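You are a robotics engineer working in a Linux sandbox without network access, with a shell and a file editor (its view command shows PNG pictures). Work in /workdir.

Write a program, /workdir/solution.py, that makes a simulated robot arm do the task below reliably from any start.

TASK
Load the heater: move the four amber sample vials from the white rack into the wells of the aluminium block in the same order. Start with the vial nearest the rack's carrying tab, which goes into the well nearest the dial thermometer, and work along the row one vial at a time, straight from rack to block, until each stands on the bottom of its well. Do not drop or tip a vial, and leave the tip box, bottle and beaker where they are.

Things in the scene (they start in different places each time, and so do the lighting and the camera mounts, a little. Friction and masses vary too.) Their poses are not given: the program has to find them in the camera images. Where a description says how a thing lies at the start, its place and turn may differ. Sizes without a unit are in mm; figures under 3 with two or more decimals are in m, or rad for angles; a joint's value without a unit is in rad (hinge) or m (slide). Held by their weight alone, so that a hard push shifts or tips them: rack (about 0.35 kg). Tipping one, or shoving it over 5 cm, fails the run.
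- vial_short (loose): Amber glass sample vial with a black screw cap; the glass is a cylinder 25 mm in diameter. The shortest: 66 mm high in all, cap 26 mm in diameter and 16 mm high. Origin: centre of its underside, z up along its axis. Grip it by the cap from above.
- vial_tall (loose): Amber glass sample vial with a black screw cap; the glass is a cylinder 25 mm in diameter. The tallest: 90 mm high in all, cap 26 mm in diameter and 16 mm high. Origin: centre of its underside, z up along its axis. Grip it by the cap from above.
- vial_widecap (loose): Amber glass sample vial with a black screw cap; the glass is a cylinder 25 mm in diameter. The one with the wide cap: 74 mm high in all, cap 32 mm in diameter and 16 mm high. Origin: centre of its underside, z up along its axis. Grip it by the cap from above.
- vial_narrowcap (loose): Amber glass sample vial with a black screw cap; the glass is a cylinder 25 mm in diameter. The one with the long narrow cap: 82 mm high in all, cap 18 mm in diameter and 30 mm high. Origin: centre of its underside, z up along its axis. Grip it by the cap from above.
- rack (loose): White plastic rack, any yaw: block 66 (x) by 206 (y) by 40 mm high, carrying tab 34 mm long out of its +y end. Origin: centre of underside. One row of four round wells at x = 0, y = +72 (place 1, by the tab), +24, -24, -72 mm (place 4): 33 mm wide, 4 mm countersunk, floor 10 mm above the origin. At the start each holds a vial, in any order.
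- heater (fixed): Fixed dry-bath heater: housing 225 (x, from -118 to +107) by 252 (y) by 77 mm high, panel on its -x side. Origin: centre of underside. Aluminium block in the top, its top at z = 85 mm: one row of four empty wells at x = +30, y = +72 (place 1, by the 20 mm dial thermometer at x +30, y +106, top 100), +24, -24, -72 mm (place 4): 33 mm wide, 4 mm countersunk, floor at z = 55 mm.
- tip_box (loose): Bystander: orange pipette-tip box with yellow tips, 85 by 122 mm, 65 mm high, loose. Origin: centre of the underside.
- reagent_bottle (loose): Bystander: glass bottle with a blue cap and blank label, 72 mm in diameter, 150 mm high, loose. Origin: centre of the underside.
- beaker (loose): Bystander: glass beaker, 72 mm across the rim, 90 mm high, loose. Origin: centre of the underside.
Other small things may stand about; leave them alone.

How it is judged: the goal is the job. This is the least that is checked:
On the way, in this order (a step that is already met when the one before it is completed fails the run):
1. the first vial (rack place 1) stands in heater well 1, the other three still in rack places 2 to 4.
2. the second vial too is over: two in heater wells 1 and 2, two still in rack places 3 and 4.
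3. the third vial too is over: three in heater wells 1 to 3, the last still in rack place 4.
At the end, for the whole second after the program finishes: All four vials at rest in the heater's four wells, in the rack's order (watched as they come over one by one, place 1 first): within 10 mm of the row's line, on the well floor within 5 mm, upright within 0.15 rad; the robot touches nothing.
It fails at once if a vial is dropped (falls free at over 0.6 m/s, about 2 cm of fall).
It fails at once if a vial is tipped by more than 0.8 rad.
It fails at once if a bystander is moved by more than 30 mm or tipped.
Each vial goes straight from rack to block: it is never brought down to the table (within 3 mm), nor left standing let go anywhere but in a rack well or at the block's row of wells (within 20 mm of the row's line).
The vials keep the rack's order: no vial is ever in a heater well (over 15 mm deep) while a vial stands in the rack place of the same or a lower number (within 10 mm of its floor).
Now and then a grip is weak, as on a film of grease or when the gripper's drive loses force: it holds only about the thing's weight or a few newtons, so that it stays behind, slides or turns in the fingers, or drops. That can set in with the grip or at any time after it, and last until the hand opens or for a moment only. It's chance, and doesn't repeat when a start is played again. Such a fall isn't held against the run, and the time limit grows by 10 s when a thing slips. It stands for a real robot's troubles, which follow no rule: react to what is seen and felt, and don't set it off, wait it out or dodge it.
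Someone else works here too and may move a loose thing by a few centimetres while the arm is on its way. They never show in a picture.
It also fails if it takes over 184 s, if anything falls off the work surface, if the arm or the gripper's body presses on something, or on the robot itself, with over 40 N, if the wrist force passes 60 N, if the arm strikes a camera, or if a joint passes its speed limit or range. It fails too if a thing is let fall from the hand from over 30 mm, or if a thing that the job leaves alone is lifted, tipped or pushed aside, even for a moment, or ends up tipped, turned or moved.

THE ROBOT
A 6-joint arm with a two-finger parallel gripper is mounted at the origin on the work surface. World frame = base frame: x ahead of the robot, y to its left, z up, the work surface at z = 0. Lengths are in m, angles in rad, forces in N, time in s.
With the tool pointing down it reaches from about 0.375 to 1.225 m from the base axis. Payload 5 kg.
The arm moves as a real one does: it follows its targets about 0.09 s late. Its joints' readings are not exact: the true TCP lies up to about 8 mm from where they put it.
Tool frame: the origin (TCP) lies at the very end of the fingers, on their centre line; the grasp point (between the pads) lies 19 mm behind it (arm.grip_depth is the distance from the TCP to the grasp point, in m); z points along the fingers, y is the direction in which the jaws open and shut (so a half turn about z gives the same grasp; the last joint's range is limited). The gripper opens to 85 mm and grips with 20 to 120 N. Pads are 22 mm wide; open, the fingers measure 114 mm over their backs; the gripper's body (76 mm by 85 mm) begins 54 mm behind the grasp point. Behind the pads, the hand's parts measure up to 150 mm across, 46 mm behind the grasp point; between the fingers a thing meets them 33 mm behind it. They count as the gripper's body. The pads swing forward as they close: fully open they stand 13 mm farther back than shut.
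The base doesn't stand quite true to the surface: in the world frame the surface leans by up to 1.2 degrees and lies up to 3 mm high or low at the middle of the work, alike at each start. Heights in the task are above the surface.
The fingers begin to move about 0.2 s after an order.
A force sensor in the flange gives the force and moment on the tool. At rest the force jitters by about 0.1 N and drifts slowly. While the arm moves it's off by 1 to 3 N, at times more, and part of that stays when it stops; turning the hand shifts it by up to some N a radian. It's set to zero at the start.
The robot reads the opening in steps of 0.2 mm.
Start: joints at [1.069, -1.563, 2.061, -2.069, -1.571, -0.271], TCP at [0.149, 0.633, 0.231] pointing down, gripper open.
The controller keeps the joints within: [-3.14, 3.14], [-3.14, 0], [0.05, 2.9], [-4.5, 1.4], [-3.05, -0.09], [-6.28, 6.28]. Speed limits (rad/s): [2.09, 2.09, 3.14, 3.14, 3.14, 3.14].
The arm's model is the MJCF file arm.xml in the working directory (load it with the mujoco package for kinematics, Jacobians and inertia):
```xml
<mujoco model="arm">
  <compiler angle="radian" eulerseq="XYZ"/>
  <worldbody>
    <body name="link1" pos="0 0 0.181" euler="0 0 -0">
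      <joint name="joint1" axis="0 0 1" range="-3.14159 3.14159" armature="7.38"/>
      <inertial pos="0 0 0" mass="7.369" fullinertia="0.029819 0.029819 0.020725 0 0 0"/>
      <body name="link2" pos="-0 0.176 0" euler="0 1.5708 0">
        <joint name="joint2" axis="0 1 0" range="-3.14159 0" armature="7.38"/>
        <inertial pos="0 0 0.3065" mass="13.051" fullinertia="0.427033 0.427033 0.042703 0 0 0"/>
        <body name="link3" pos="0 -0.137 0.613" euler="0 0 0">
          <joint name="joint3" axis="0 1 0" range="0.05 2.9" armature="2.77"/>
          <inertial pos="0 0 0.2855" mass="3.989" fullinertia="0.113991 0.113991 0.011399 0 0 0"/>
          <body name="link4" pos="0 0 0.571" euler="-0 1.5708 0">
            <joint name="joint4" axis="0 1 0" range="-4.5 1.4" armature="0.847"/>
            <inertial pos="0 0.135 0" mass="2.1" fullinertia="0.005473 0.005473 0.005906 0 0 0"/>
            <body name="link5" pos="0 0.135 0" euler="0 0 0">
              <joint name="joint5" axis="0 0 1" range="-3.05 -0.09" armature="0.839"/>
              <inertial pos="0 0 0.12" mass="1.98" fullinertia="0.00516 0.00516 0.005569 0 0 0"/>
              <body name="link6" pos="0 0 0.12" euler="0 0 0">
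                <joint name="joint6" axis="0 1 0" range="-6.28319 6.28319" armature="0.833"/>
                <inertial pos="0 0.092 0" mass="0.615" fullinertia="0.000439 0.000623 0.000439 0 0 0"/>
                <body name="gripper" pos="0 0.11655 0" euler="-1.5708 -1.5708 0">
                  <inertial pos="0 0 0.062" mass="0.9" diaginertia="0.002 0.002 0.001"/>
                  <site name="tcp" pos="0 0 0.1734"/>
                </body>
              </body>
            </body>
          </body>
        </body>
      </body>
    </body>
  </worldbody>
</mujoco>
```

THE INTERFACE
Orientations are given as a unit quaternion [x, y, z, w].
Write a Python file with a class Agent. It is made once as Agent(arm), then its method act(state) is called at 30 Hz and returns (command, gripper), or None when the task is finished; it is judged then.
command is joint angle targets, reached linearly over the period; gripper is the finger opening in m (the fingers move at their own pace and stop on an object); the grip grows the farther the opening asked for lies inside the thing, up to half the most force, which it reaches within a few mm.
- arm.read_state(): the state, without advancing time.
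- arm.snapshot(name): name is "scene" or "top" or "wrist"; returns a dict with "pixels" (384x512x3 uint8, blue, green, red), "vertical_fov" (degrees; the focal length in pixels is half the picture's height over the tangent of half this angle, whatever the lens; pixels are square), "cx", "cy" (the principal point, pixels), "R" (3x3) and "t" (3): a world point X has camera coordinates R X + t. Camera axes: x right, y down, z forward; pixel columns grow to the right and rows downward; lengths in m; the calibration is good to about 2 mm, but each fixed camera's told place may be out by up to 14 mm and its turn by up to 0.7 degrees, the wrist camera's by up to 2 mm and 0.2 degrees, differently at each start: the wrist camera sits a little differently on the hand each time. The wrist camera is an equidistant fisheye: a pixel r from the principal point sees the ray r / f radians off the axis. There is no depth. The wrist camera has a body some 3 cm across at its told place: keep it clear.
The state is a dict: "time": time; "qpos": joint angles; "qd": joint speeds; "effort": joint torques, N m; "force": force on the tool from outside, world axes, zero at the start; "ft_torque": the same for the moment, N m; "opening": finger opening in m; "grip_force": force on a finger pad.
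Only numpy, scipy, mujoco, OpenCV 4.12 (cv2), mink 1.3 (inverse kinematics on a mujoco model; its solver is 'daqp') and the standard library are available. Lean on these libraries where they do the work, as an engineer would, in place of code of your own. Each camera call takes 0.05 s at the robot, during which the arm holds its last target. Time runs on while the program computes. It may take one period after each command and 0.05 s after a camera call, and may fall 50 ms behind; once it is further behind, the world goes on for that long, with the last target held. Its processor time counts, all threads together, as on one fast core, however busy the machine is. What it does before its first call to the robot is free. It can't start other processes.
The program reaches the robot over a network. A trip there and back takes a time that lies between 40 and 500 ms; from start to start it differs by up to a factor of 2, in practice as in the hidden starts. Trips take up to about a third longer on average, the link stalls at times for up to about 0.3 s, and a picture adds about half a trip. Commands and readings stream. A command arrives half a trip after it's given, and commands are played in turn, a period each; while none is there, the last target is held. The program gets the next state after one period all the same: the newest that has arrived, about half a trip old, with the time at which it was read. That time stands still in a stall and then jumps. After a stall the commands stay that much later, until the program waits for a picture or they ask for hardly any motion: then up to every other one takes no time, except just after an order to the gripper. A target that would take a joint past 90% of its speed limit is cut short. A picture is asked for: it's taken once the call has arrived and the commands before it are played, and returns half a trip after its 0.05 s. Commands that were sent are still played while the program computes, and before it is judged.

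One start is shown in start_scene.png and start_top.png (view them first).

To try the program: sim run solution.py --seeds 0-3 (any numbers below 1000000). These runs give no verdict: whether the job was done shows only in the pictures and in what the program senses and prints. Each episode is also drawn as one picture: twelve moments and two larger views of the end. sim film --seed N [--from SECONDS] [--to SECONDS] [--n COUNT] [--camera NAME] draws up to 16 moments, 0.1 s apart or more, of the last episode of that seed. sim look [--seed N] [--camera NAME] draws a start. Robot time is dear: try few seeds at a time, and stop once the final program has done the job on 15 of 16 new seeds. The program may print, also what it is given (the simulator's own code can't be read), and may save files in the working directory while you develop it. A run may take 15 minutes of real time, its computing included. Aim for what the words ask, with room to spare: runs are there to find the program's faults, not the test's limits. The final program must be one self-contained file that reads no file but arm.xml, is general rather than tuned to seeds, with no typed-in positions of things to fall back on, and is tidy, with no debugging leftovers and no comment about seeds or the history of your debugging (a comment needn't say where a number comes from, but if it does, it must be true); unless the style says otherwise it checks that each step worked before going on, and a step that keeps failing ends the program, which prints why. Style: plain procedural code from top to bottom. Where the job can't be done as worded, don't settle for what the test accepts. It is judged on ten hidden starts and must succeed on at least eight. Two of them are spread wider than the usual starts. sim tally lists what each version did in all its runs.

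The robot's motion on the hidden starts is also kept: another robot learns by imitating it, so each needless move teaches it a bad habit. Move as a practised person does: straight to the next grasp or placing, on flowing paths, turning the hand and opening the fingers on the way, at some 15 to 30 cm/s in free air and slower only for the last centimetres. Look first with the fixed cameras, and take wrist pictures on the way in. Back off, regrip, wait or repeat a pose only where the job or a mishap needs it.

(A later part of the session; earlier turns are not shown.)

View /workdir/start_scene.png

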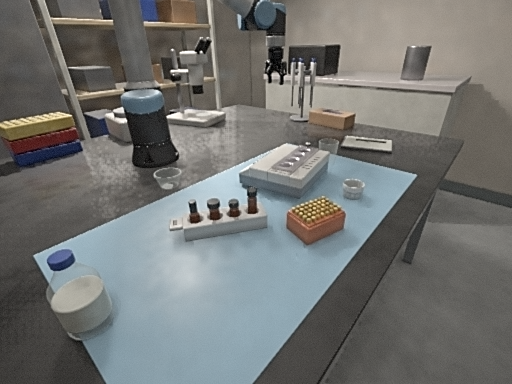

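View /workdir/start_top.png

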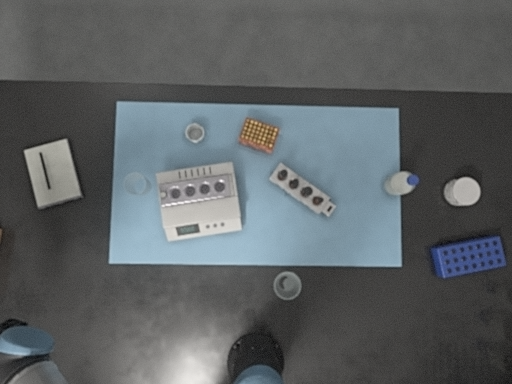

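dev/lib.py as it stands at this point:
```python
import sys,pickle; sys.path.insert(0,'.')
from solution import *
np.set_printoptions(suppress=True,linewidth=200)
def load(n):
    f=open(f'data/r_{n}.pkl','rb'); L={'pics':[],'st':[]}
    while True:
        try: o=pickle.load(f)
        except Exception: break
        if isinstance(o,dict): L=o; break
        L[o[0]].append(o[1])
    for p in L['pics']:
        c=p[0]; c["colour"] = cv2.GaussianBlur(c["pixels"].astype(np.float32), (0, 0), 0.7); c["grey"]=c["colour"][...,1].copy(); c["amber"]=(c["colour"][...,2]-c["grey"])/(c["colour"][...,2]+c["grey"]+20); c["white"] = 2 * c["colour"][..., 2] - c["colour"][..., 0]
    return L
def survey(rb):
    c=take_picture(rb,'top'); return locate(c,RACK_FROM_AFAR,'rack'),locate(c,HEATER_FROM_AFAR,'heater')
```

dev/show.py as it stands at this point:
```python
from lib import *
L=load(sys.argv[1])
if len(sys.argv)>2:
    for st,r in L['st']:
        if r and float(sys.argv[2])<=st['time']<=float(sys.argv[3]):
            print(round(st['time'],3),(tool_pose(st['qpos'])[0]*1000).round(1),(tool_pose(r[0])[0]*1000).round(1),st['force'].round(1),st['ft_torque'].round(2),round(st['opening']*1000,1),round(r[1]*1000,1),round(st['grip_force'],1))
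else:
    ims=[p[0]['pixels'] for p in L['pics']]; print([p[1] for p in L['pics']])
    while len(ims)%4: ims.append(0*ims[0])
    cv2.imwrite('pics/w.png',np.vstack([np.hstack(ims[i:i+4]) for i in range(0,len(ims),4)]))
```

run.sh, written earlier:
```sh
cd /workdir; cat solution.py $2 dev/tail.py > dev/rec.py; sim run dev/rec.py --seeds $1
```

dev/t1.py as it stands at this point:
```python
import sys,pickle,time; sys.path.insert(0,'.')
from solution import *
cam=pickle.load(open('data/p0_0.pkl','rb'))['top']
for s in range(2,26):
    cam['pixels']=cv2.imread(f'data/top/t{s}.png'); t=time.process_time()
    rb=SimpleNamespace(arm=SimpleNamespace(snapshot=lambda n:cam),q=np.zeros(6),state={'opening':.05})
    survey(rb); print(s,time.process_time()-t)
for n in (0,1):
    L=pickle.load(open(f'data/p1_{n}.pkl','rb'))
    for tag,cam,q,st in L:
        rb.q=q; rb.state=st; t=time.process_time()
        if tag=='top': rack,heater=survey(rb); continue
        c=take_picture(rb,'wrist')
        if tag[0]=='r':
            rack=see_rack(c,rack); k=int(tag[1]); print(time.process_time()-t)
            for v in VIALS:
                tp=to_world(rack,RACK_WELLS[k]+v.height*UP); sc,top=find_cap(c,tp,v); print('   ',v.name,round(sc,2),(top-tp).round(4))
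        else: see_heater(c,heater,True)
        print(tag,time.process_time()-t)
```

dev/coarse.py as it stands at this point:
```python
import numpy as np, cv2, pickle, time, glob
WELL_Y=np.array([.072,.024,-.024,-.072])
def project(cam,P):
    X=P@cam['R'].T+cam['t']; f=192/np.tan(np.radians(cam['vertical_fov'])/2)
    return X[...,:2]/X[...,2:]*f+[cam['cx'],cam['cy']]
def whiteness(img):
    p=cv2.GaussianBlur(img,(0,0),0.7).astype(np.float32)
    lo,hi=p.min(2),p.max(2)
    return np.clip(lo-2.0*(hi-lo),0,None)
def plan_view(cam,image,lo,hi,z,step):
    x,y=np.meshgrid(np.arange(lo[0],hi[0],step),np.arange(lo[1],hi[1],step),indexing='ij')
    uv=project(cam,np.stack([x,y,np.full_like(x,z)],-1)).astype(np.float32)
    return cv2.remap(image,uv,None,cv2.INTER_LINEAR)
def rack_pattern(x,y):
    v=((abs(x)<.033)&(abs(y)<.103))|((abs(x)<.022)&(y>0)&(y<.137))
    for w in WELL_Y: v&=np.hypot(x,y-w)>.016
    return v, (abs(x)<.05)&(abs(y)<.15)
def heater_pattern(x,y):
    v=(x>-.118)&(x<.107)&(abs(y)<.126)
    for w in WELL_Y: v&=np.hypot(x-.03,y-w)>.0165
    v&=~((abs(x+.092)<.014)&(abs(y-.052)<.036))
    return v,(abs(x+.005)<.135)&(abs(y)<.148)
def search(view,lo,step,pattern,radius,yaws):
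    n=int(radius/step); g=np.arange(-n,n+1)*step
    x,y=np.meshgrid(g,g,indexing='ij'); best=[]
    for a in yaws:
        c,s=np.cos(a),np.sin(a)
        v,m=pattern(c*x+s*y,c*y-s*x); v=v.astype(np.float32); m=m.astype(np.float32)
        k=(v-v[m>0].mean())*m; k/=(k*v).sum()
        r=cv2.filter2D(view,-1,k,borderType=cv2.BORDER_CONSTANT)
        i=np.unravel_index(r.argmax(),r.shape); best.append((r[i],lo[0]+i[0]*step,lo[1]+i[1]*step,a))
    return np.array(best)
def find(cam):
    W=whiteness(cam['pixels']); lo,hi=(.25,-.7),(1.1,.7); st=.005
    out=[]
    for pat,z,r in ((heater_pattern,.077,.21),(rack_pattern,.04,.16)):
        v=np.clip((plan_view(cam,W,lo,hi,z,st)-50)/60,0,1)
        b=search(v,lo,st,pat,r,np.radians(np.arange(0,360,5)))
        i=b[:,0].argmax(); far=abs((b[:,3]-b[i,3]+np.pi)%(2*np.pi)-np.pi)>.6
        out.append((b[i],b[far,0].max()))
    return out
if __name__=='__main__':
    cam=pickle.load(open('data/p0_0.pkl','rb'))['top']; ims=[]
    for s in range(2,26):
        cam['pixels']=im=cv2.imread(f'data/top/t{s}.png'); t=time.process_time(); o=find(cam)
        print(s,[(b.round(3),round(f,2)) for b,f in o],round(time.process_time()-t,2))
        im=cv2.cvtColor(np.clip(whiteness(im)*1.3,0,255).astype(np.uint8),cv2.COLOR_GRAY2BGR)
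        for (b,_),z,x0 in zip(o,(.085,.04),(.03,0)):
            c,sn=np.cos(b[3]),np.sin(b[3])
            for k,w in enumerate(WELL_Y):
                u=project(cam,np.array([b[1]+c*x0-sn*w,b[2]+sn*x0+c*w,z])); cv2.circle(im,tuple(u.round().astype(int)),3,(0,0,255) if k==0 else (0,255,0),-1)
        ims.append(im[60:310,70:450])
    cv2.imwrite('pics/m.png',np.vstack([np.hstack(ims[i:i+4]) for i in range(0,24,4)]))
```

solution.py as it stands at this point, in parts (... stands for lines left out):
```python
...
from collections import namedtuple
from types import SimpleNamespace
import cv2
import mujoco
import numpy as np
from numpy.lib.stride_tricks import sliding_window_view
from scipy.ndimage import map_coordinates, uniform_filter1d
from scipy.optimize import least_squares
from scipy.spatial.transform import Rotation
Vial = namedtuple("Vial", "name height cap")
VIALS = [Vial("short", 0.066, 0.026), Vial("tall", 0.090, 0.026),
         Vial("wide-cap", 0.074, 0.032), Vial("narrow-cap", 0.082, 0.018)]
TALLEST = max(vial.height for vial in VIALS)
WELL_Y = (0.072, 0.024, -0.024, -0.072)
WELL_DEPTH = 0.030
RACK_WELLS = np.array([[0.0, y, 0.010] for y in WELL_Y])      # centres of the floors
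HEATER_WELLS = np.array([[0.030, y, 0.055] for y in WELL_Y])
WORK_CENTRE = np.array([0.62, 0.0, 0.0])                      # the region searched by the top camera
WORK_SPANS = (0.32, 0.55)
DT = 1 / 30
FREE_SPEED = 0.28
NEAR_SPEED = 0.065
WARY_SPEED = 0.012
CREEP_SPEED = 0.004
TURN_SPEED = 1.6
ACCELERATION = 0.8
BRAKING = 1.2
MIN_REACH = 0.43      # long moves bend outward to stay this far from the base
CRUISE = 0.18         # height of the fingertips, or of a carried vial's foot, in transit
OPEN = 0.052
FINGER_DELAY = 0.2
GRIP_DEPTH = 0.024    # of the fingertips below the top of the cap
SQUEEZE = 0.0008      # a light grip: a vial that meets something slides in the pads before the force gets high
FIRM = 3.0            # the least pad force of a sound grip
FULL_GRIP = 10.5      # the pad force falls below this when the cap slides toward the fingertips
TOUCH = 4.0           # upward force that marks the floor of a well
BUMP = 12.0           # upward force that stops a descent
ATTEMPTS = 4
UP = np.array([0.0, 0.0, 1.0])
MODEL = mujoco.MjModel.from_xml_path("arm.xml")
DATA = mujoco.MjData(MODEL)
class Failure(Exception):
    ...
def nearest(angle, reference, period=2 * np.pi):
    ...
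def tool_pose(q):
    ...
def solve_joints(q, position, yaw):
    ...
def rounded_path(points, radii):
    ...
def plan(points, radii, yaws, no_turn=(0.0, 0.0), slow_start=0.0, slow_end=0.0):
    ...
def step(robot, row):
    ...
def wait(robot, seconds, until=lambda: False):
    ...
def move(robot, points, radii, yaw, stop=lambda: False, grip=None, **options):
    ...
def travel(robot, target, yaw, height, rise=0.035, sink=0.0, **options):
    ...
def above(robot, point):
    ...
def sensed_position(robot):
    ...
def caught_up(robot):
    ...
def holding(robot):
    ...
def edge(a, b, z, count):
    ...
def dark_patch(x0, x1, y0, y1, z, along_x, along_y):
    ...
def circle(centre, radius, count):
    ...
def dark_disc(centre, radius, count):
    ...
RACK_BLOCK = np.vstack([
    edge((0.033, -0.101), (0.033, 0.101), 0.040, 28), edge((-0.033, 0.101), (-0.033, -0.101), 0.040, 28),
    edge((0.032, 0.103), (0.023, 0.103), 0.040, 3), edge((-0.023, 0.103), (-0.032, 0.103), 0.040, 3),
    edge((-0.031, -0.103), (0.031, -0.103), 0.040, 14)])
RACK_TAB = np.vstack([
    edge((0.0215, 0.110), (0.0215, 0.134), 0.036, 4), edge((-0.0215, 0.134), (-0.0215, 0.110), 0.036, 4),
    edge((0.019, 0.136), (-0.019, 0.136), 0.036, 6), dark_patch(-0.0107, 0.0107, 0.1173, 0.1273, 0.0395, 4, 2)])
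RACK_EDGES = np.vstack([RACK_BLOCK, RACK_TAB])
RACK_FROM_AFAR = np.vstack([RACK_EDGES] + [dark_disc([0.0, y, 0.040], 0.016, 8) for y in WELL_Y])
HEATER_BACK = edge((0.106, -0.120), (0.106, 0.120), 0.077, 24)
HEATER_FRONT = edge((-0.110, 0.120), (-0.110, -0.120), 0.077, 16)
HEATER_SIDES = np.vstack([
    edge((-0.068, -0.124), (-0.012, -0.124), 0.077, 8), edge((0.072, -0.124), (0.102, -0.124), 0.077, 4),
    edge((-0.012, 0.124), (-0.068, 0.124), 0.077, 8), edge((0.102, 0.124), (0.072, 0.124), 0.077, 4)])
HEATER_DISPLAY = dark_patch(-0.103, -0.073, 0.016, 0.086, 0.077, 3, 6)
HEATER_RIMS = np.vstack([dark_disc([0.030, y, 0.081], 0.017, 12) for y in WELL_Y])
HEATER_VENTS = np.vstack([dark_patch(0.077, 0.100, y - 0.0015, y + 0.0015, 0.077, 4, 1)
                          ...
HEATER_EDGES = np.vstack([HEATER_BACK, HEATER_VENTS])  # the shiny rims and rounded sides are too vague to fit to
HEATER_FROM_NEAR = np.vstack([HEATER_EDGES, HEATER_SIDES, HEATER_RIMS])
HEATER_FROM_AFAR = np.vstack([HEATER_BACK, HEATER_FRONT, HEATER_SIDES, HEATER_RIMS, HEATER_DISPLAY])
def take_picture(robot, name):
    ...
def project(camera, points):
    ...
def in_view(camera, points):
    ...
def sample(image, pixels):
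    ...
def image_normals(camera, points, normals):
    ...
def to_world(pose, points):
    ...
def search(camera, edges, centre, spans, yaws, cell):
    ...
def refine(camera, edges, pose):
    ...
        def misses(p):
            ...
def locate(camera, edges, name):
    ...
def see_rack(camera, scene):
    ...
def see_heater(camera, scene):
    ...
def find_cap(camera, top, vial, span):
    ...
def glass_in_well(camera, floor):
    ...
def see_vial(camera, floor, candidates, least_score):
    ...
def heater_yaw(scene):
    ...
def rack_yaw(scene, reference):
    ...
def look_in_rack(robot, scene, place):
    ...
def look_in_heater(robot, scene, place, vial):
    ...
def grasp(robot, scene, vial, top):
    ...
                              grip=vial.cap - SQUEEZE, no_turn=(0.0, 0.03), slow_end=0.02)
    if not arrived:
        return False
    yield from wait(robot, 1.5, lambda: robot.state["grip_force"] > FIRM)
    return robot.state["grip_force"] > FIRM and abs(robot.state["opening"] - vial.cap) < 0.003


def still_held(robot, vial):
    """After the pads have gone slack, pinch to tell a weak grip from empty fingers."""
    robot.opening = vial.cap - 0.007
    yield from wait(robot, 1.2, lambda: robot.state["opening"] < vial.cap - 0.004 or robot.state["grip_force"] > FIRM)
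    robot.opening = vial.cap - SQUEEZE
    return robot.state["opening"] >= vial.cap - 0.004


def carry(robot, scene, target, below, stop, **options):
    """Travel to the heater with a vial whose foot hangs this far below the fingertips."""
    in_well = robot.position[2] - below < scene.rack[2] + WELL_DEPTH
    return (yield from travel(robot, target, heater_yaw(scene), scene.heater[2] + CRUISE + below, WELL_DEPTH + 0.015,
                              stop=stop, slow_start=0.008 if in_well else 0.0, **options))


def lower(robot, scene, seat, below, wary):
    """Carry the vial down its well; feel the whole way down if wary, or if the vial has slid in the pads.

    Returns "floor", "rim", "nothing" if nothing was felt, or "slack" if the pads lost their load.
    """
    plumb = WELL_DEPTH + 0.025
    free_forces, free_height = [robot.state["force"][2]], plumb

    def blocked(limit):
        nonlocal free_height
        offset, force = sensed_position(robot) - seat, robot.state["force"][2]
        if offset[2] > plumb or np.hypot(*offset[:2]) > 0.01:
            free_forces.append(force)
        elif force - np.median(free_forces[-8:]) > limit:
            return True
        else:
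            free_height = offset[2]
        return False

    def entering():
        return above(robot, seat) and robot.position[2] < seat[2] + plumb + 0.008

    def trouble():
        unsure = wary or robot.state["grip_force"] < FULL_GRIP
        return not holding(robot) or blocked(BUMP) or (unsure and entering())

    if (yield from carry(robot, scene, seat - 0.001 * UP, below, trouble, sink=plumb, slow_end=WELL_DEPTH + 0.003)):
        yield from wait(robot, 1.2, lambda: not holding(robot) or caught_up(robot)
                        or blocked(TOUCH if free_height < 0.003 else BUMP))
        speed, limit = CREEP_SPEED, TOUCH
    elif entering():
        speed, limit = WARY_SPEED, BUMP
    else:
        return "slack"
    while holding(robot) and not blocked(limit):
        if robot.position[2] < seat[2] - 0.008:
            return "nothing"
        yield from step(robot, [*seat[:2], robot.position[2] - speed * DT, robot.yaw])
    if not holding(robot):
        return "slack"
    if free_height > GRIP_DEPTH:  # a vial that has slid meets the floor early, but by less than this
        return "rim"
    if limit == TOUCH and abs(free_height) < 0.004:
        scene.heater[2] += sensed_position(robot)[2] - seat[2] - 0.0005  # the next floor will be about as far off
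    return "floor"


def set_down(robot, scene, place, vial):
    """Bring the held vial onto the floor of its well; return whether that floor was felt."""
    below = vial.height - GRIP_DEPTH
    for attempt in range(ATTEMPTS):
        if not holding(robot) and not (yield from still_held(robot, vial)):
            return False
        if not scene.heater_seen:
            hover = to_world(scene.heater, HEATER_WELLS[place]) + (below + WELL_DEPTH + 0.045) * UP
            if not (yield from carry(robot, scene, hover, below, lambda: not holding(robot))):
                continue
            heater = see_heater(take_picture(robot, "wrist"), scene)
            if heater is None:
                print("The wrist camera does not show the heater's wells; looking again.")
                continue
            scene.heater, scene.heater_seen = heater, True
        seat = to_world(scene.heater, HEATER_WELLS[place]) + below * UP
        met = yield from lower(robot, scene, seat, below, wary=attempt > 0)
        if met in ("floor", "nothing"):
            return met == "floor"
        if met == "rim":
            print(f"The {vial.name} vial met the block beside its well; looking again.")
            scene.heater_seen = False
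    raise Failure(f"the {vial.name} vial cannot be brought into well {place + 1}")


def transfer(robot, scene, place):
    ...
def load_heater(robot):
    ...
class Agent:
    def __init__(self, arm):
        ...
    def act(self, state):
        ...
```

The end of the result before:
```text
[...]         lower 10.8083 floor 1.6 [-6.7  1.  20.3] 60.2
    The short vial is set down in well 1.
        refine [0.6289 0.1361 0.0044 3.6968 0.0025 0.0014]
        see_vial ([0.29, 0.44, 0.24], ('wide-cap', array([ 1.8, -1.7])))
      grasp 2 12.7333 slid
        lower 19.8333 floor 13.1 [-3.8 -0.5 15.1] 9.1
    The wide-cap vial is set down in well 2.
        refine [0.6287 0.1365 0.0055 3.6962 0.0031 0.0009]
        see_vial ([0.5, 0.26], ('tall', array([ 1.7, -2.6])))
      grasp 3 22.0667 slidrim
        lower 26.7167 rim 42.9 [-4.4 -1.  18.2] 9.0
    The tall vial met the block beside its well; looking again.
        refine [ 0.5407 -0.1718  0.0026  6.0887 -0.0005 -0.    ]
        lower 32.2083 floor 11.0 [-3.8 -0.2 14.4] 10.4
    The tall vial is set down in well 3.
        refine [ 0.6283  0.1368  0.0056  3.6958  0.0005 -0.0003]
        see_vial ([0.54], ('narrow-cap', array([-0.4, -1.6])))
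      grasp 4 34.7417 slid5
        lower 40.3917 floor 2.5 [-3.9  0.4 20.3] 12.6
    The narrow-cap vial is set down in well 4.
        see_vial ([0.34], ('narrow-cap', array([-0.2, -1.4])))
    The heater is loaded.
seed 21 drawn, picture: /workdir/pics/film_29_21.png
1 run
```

```bash
cd /workdir; python - <<'E'
s=open('solution.py').read()
def rep(a,b):
    global s
    assert s.count(a)==1,a
    s=s.replace(a,b)
i=s.index("def still_held"); j=s.index("def carry("); s=s[:i]+s[j:]
rep('''        if not holding(robot) and not (yield from still_held(robot, vial)):
            return False
''','''        yield from wait(robot, 0.3, lambda: holding(robot))
        if not holding(robot):
            return False
''')
rep('''    while holding(robot) and not blocked(limit):
        if robot.position[2] < seat[2] - 0.008:
            return "nothing"
''','''    while not blocked(limit):
        if not holding(robot) or robot.position[2] < seat[2] - 0.008:
            return "nothing"
''')
rep('''    if not holding(robot):
        return "slack"
''','')
rep('''Returns "floor", "rim", "nothing" if nothing was felt, or "slack" if the pads lost their load.''','''Returns what it met ("floor", "rim" or "nothing"), or "slack" if the pads lost their load on the way there.''')
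open('solution.py','w').write(s)
E
for s in $(seq 100 159); do f=$(sim look --seed $s --camera top | awk '{print $2}'); mv $f data/top/t$s.png; done
cat > dev/t2.py <<'E'
from lib import *
cam=pickle.load(open('data/p0_0.pkl','rb'))['top']; ims=[]; R=[]
for s in range(100,160):
    cam['pixels']=im=cv2.imread(f'data/top/t{s}.png')
    rb=SimpleNamespace(arm=SimpleNamespace(snapshot=lambda n:cam),q=np.zeros(6),state={'opening':.05}); c=take_picture(rb,'top'); row=[s]
    im=im.copy()
    for E,W,z in ((RACK_FROM_AFAR,RACK_WELLS,.03),(HEATER_FROM_AFAR,HEATER_WELLS,.03)):
        p=locate(c,E,''); y=p[3]+np.radians(np.arange(-8,9,2))
        a=search(c,E,p[:3],(.04,.04),y,.003)[1]; b=search(c,E,p[:3],(.04,.04),y+np.pi,.003)[1]; row+=[*p[[0,1]],nearest(p[3],0),a,a-b]
        for k,u in enumerate(project(c,to_world(p,W+z*UP))): cv2.circle(im,tuple(u.round().astype(int)),3,(0,0,255) if k==0 else (0,255,0),-1)
    R.append(row); ims.append(im[90:290,90:420])
R=np.array(R); print(R.min(0).round(2)); print(R.max(0).round(2))
cv2.imwrite('pics/m.png',np.vstack([np.hstack(ims[i:i+6]) for i in range(0,60,6)]))
E
python dev/t2.py
```

View /workdir/pics/m.png

```text
[100.     0.42  -0.29  -3.07   0.51   0.08   0.48  -0.22  -0.24   0.49   0.24]
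[159.     0.64   0.34   3.04   0.66   0.19   0.57   0.24   0.24   0.68   0.38]
```

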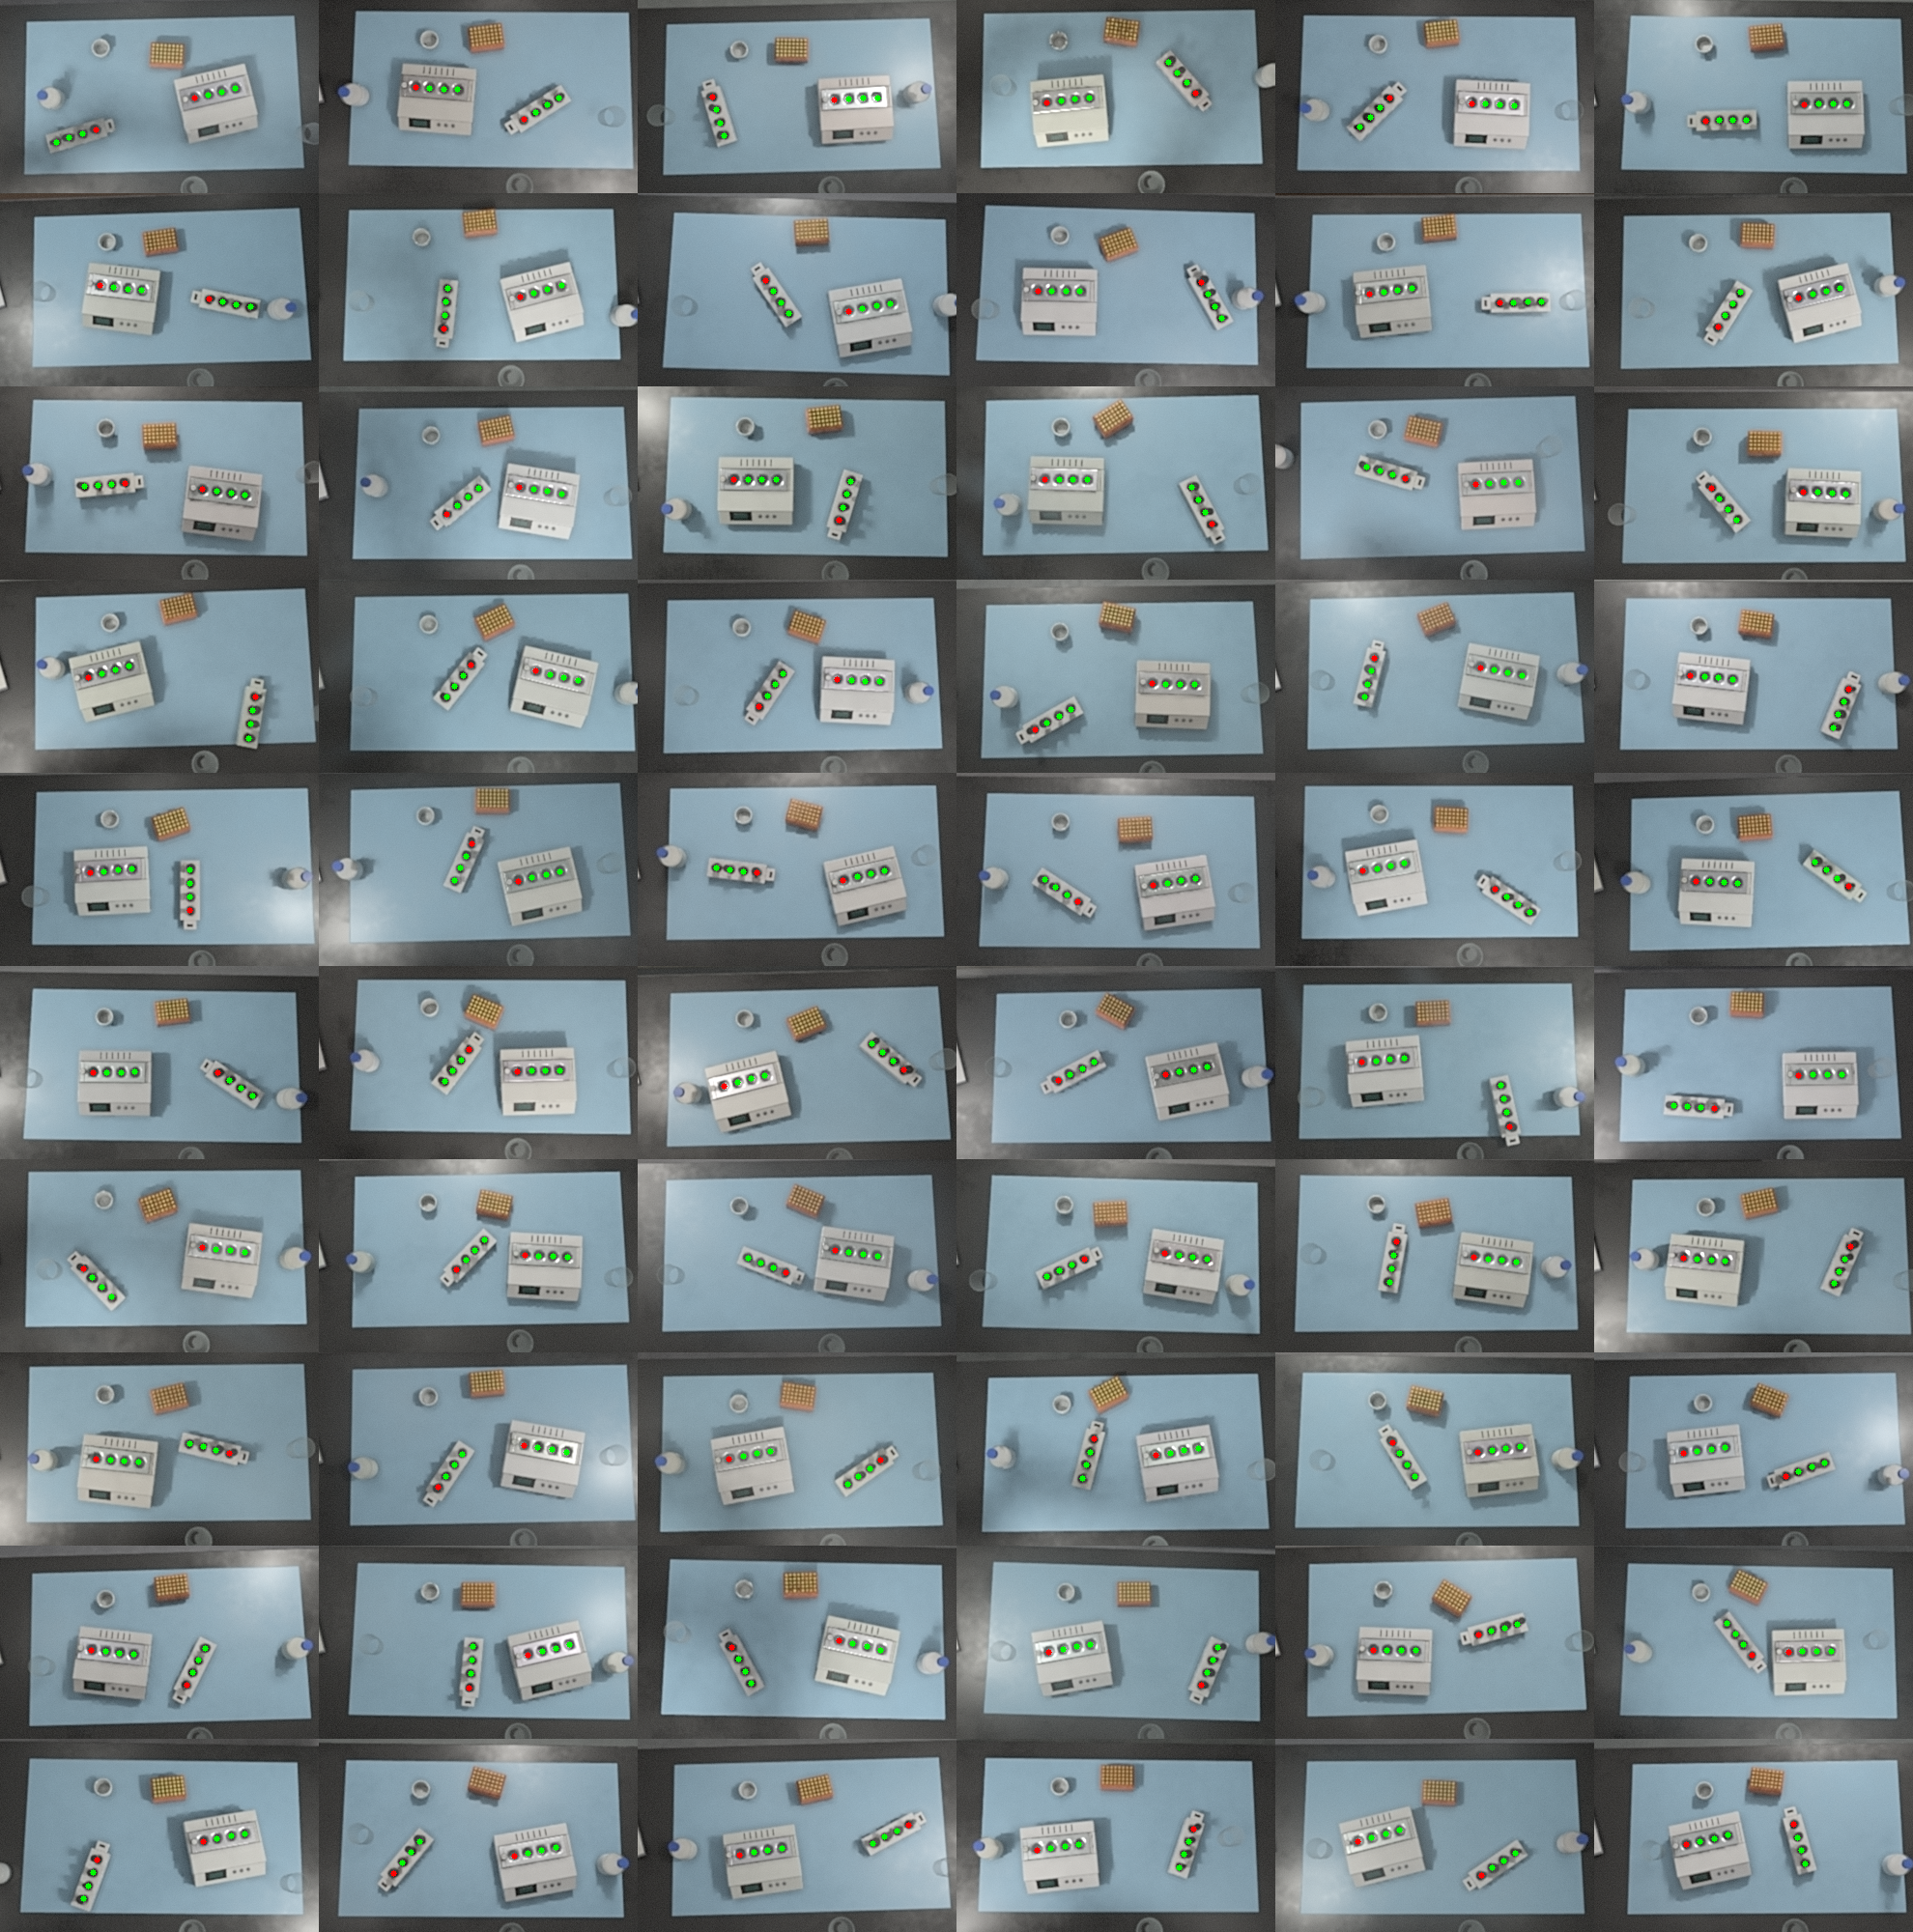

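```bash
cd /workdir; cat > dev/t3.py <<'E'
from lib import *
cam=pickle.load(open('data/p0_0.pkl','rb'))['top']; R=[]
for s in [*range(2,26),*range(100,160)]:
    cam['pixels']=im=cv2.imread(f'data/top/t{s}.png')
    rb=SimpleNamespace(arm=SimpleNamespace(snapshot=lambda n:cam),q=np.zeros(6),state={'opening':.05}); c=take_picture(rb,'top')
    p=locate(c,RACK_FROM_AFAR,'')
    g=np.stack(np.meshgrid(np.arange(.35,.8,.002),np.arange(-.6,.6,.002),[.145],indexing='ij'),-1)[:,:,0]
    v=cv2.remap(im.astype(np.float32),project(c,g).astype(np.float32),None,1); b=cv2.GaussianBlur((v[...,0]-v[...,1]),(0,0),5)
    B=g[np.unravel_index(b.argmax(),b.shape)]; d=(B-p[:3])@Rotation.from_rotvec([0,0,p[3]]).as_matrix()
    R.append((round(float(np.hypot(d[0],max(abs(d[1])-.072,0))),3),s,d[:2].round(3)))
for r in sorted(R)[:7]: print(r)
E
python dev/t3.py; bash dev/run.sh 109,106,118,134 | grep -v -e see_vial -e refine
```

```text
(0.152, 100, array([-0.152, -0.046]))
(0.244, 128, array([ 0.099, -0.295]))
(0.272, 115, array([-0.216,  0.237]))
(0.274, 151, array([-0.274,  0.021]))
(0.277, 130, array([ 0.066, -0.341]))
(0.283, 123, array([0.283, 0.006]))
(0.29, 132, array([0.001, 0.362]))
seed 109: ran (45.61 s, 0.35 s of it while the program computed)
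  peaks (forces smoothed over 0.04 s; joint_speed as a share of its limit): {'wrist_N': 23.24, 'joint_speed': 0.31}
  printed:
    LOG 27
        locate [ 0.543 -0.341  0.     5.236]
        locate [0.527 0.187 0.    0.   ]
        lower 13.1333 floor -0.3 [ 0.6 -1.3 10.1] 12.8
    The wide-cap vial is set down in well 1.
        lower 22.8333 floor -0.3 [ 3.  -1.2  9.1] 12.2
    The tall vial is set down in well 2.
        lower 33.0917 floor -1.1 [ 1.7 -1.1  6.5] 12.2
    The short vial is set down in well 3.
        lower 42.65 floor 0.1 [ 3.  -0.3  6.8] 13.1
    The narrow-cap vial is set down in well 4.
    The heater is loaded.
seed 106: ran (39.03 s, 0.27 s of it while the program computed)
  peaks (forces smoothed over 0.04 s; joint_speed as a share of its limit): {'wrist_N': 24.3, 'joint_speed': 0.31}
  printed:
    LOG 26
        locate [ 0.524 -0.221  0.     6.039]
        locate [0.559 0.157 0.    6.144]
        lower 10.975 floor -0.6 [-0.4 -6.8  5.3] 12.0
    The tall vial is set down in well 1.
        lower 19.2833 floor 0.3 [-5.8 -6.3 24. ] 14.0
    The short vial is set down in well 2.
        lower 27.875 floor -1.1 [-0.8 -6.   5.3] 12.8
    The narrow-cap vial is set down in well 3.
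        lower 36.2167 floor -0.6 [-1.7 -6.2  7.9] 12.9
    The wide-cap vial is set down in well 4.
    The heater is loaded.
seed 118: ran (42.57 s, 0.42 s of it while the program computed)
  peaks (forces smoothed over 0.04 s; joint_speed as a share of its limit): {'wrist_N': 29.68, 'joint_speed': 0.4}
  printed:
    LOG 25
        locate [ 0.409 -0.267  0.     4.503]
        locate [0.551 0.213 0.    0.209]
        lower 13.0167 floor -1.9 [-2.1 -2.1  5.7] 13.4
    The narrow-cap vial is set down in well 1.
        lower 22.1 floor 0.3 [-5.4 -2.7 17.3] 13.7
    The wide-cap vial is set down in well 2.
        lower 30.8167 floor 1.8 [-2.8 -2.9 11.3] 12.6
    The tall vial is set down in well 3.
        lower 39.8667 floor -0.8 [-2.1 -2.4  5.4] 12.2
    The short vial is set down in well 4.
    The heater is loaded.
seed 134: ran (39.4 s, 0.24 s of it while the program computed)
  peaks (forces smoothed over 0.04 s; joint_speed as a share of its limit): {'wrist_N': 20.46, 'joint_speed': 0.39}
  printed:
    LOG 24
        locate [ 0.425 -0.24   0.     1.745]
        locate [0.553 0.173 0.    0.105]
        lower 11.5083 floor 0.2 [-2.7  5.3  7.7] 13.6
    The wide-cap vial is set down in well 1.
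        lower 20.4583 floor -0.5 [-2.7  5.1  7.5] 13.1
    The narrow-cap vial is set down in well 2.
        lower 28.65 floor -0.1 [-3.2  5.1  9.1] 13.0
    The tall vial is set down in well 3.
        lower 36.7083 floor -0.3 [-2.   5.   3.7] 12.7
    The short vial is set down in well 4.
    The heater is loaded.
seed 106 drawn, picture: /workdir/pics/film_33_106.png
seed 109 drawn, picture: /workdir/pics/film_33_109.png
seed 118 drawn, picture: /workdir/pics/film_33_118.png
seed 134 drawn, picture: /workdir/pics/film_33_134.png
4 run
```

```bash
cd /workdir; sed -i 's/np.arange(.35,.8,.002),np.arange(-.6,.6,.002)/np.arange(.43,.75,.002),np.arange(-.53,.53,.002)/; s/b=cv2.GaussianBlur((v\[...,0\]-v\[...,1\]),(0,0),5)/b=cv2.GaussianBlur((v[...,0]-v[...,1])\/(v[...,0]+v[...,1]+20),(0,0),4)/' dev/t3.py; python dev/t3.py; sim film --seed 109 --from 26.5 --to 29 --n 6 --camera scene;  python dev/show.py 27
```

```text
(0.103, 106, array([ 0.012, -0.174]))
(0.11, 109, array([ 0.11, -0.05]))
(0.131, 130, array([ 0.068, -0.184]))
(0.144, 151, array([-0.126, -0.141]))
(0.151, 100, array([-0.151, -0.044]))
(0.151, 123, array([0.13 , 0.148]))
(0.154, 121, array([0.149, 0.109]))
picture: /workdir/pics/part_0_109.png
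[0.0, 5.3, 10.7833, 16.3917, 25.9667, 36.175, 43.55]
```

View /workdir/pics/part_0_109.png

View /workdir/pics/w.png

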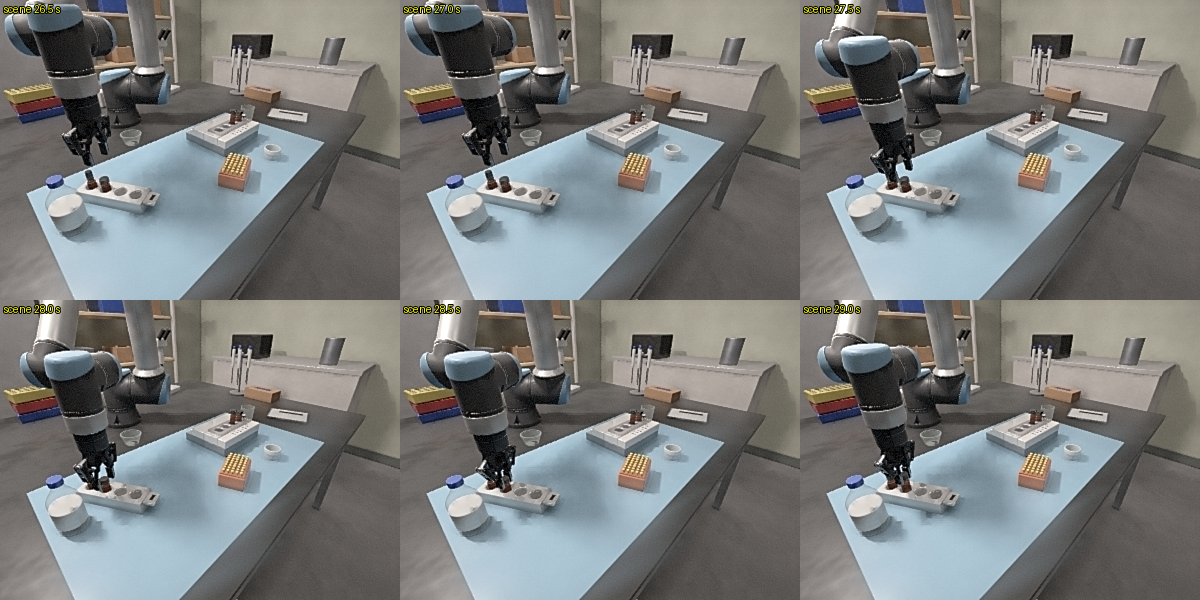

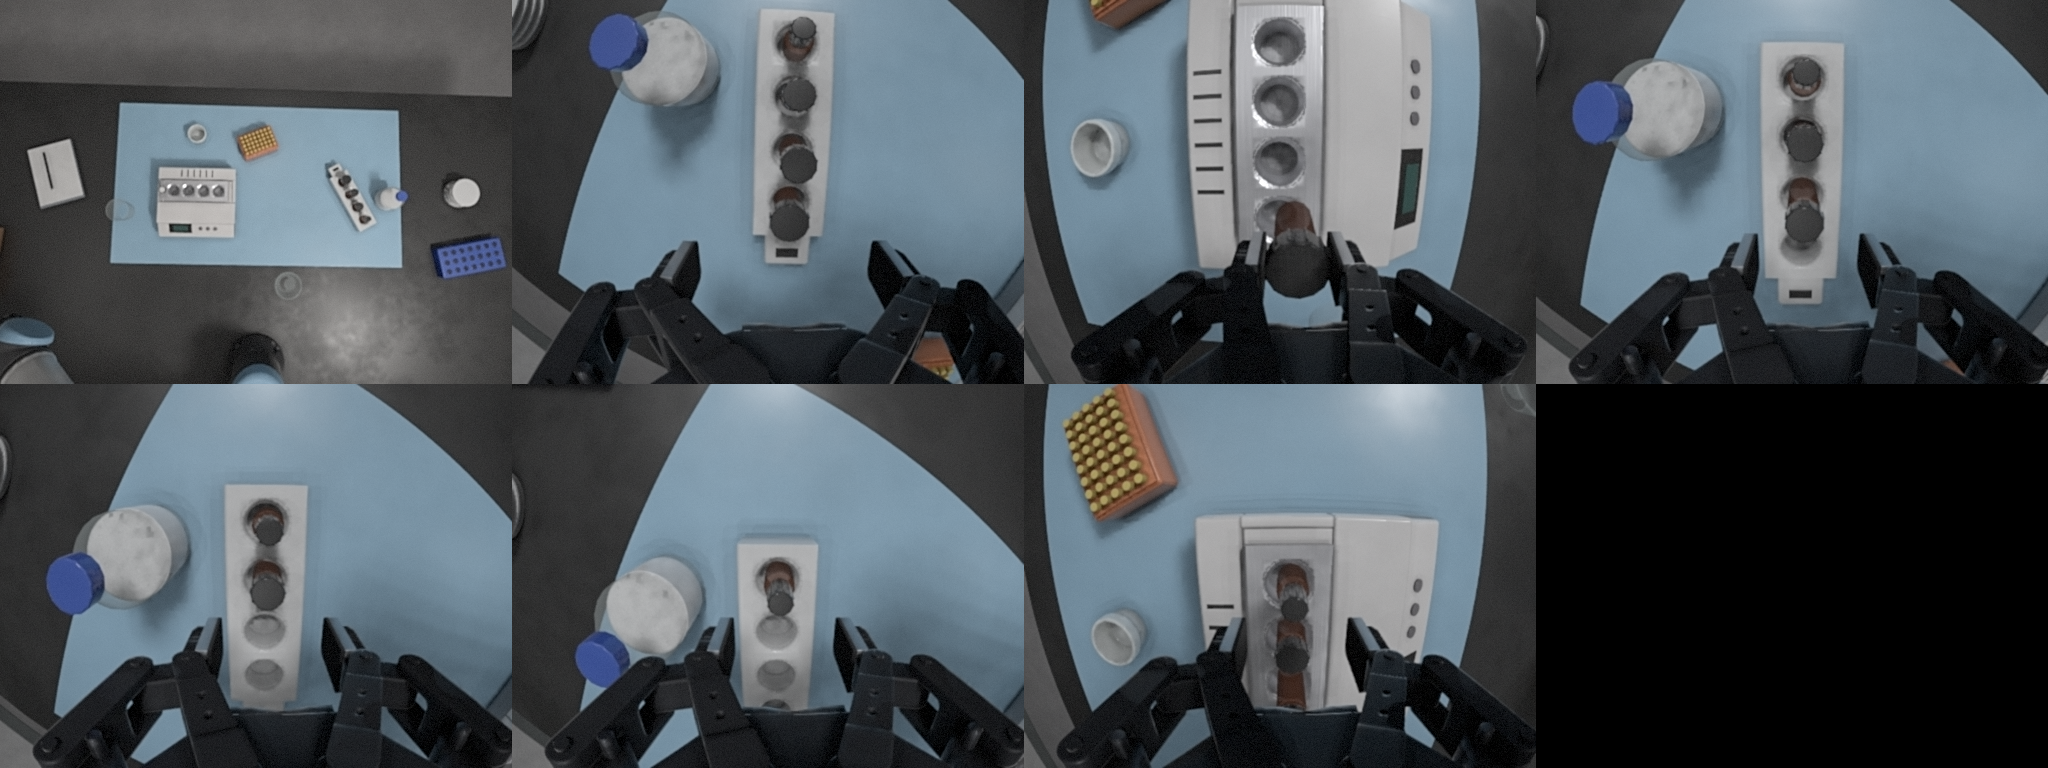

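```bash
cd /workdir; cat > dev/b3.py <<'E'
from lib import *
cases=pickle.load(open('data/cases.pkl','rb')); D=[]
for n,k,c,rack,t in cases:
    f=to_world(rack,RACK_WELLS[k]); r=[find_cap(c,f+v.height*UP,v,.006) for v in VIALS]
    D.append((t,np.array([x[0] for x in r]),np.array([np.linalg.norm((x[1]-f)[:2]) for x in r])))
print('true offsets',np.sort([d[2][d[0]] for d in D])[-5:])
for w in (0,30,60):
    M=[]
    for t,s,o in D:
        s=s-w*np.maximum(o-.004,0); M.append(s[t]-np.delete(s,t).max())
    print(w,np.sort(M)[:8].round(2))
S=[s for s in load(26)['st'] if s[1]]; T=np.array([s[0]['time'] for s in S]); P=np.array([tool_pose(s[0]['qpos'])[0] for s in S])
T,i=np.unique(T,return_index=True); P=P[i]; tt=np.arange(0,T[-1],.066); Pi=np.c_[[np.interp(tt,T,c) for c in P.T]].T; v=np.linalg.norm(np.gradient(Pi,tt,axis=0),axis=1)
im=np.full((800,1600,3),255,np.uint8)
for y,col in ((v*1000,(200,0,0)),(Pi[:,2]*1000,(0,150,0)),(np.interp(tt,T,[S[j][0]['opening']*1000 for j in i]),(0,0,200))): cv2.polylines(im,[np.c_[tt*40,380-y].astype(np.int32)],False,col,1,cv2.LINE_AA)
cv2.polylines(im,[np.c_[1100-P[:,1]*1400,830-P[:,2]*1400].astype(np.int32)],False,(0,0,0),1,cv2.LINE_AA)
cv2.imwrite('pics/z.png',im)
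E
python dev/b3.py
```

View /workdir/pics/z.png

```text
true offsets [0.00297321 0.00305287 0.00344819 0.00355106 0.00358469]
0 [0.08 0.1  0.11 0.11 0.12 0.14 0.15 0.15]
30 [0.14 0.16 0.16 0.17 0.18 0.19 0.2  0.21]
60 [0.16 0.16 0.19 0.2  0.21 0.22 0.22 0.24]
```

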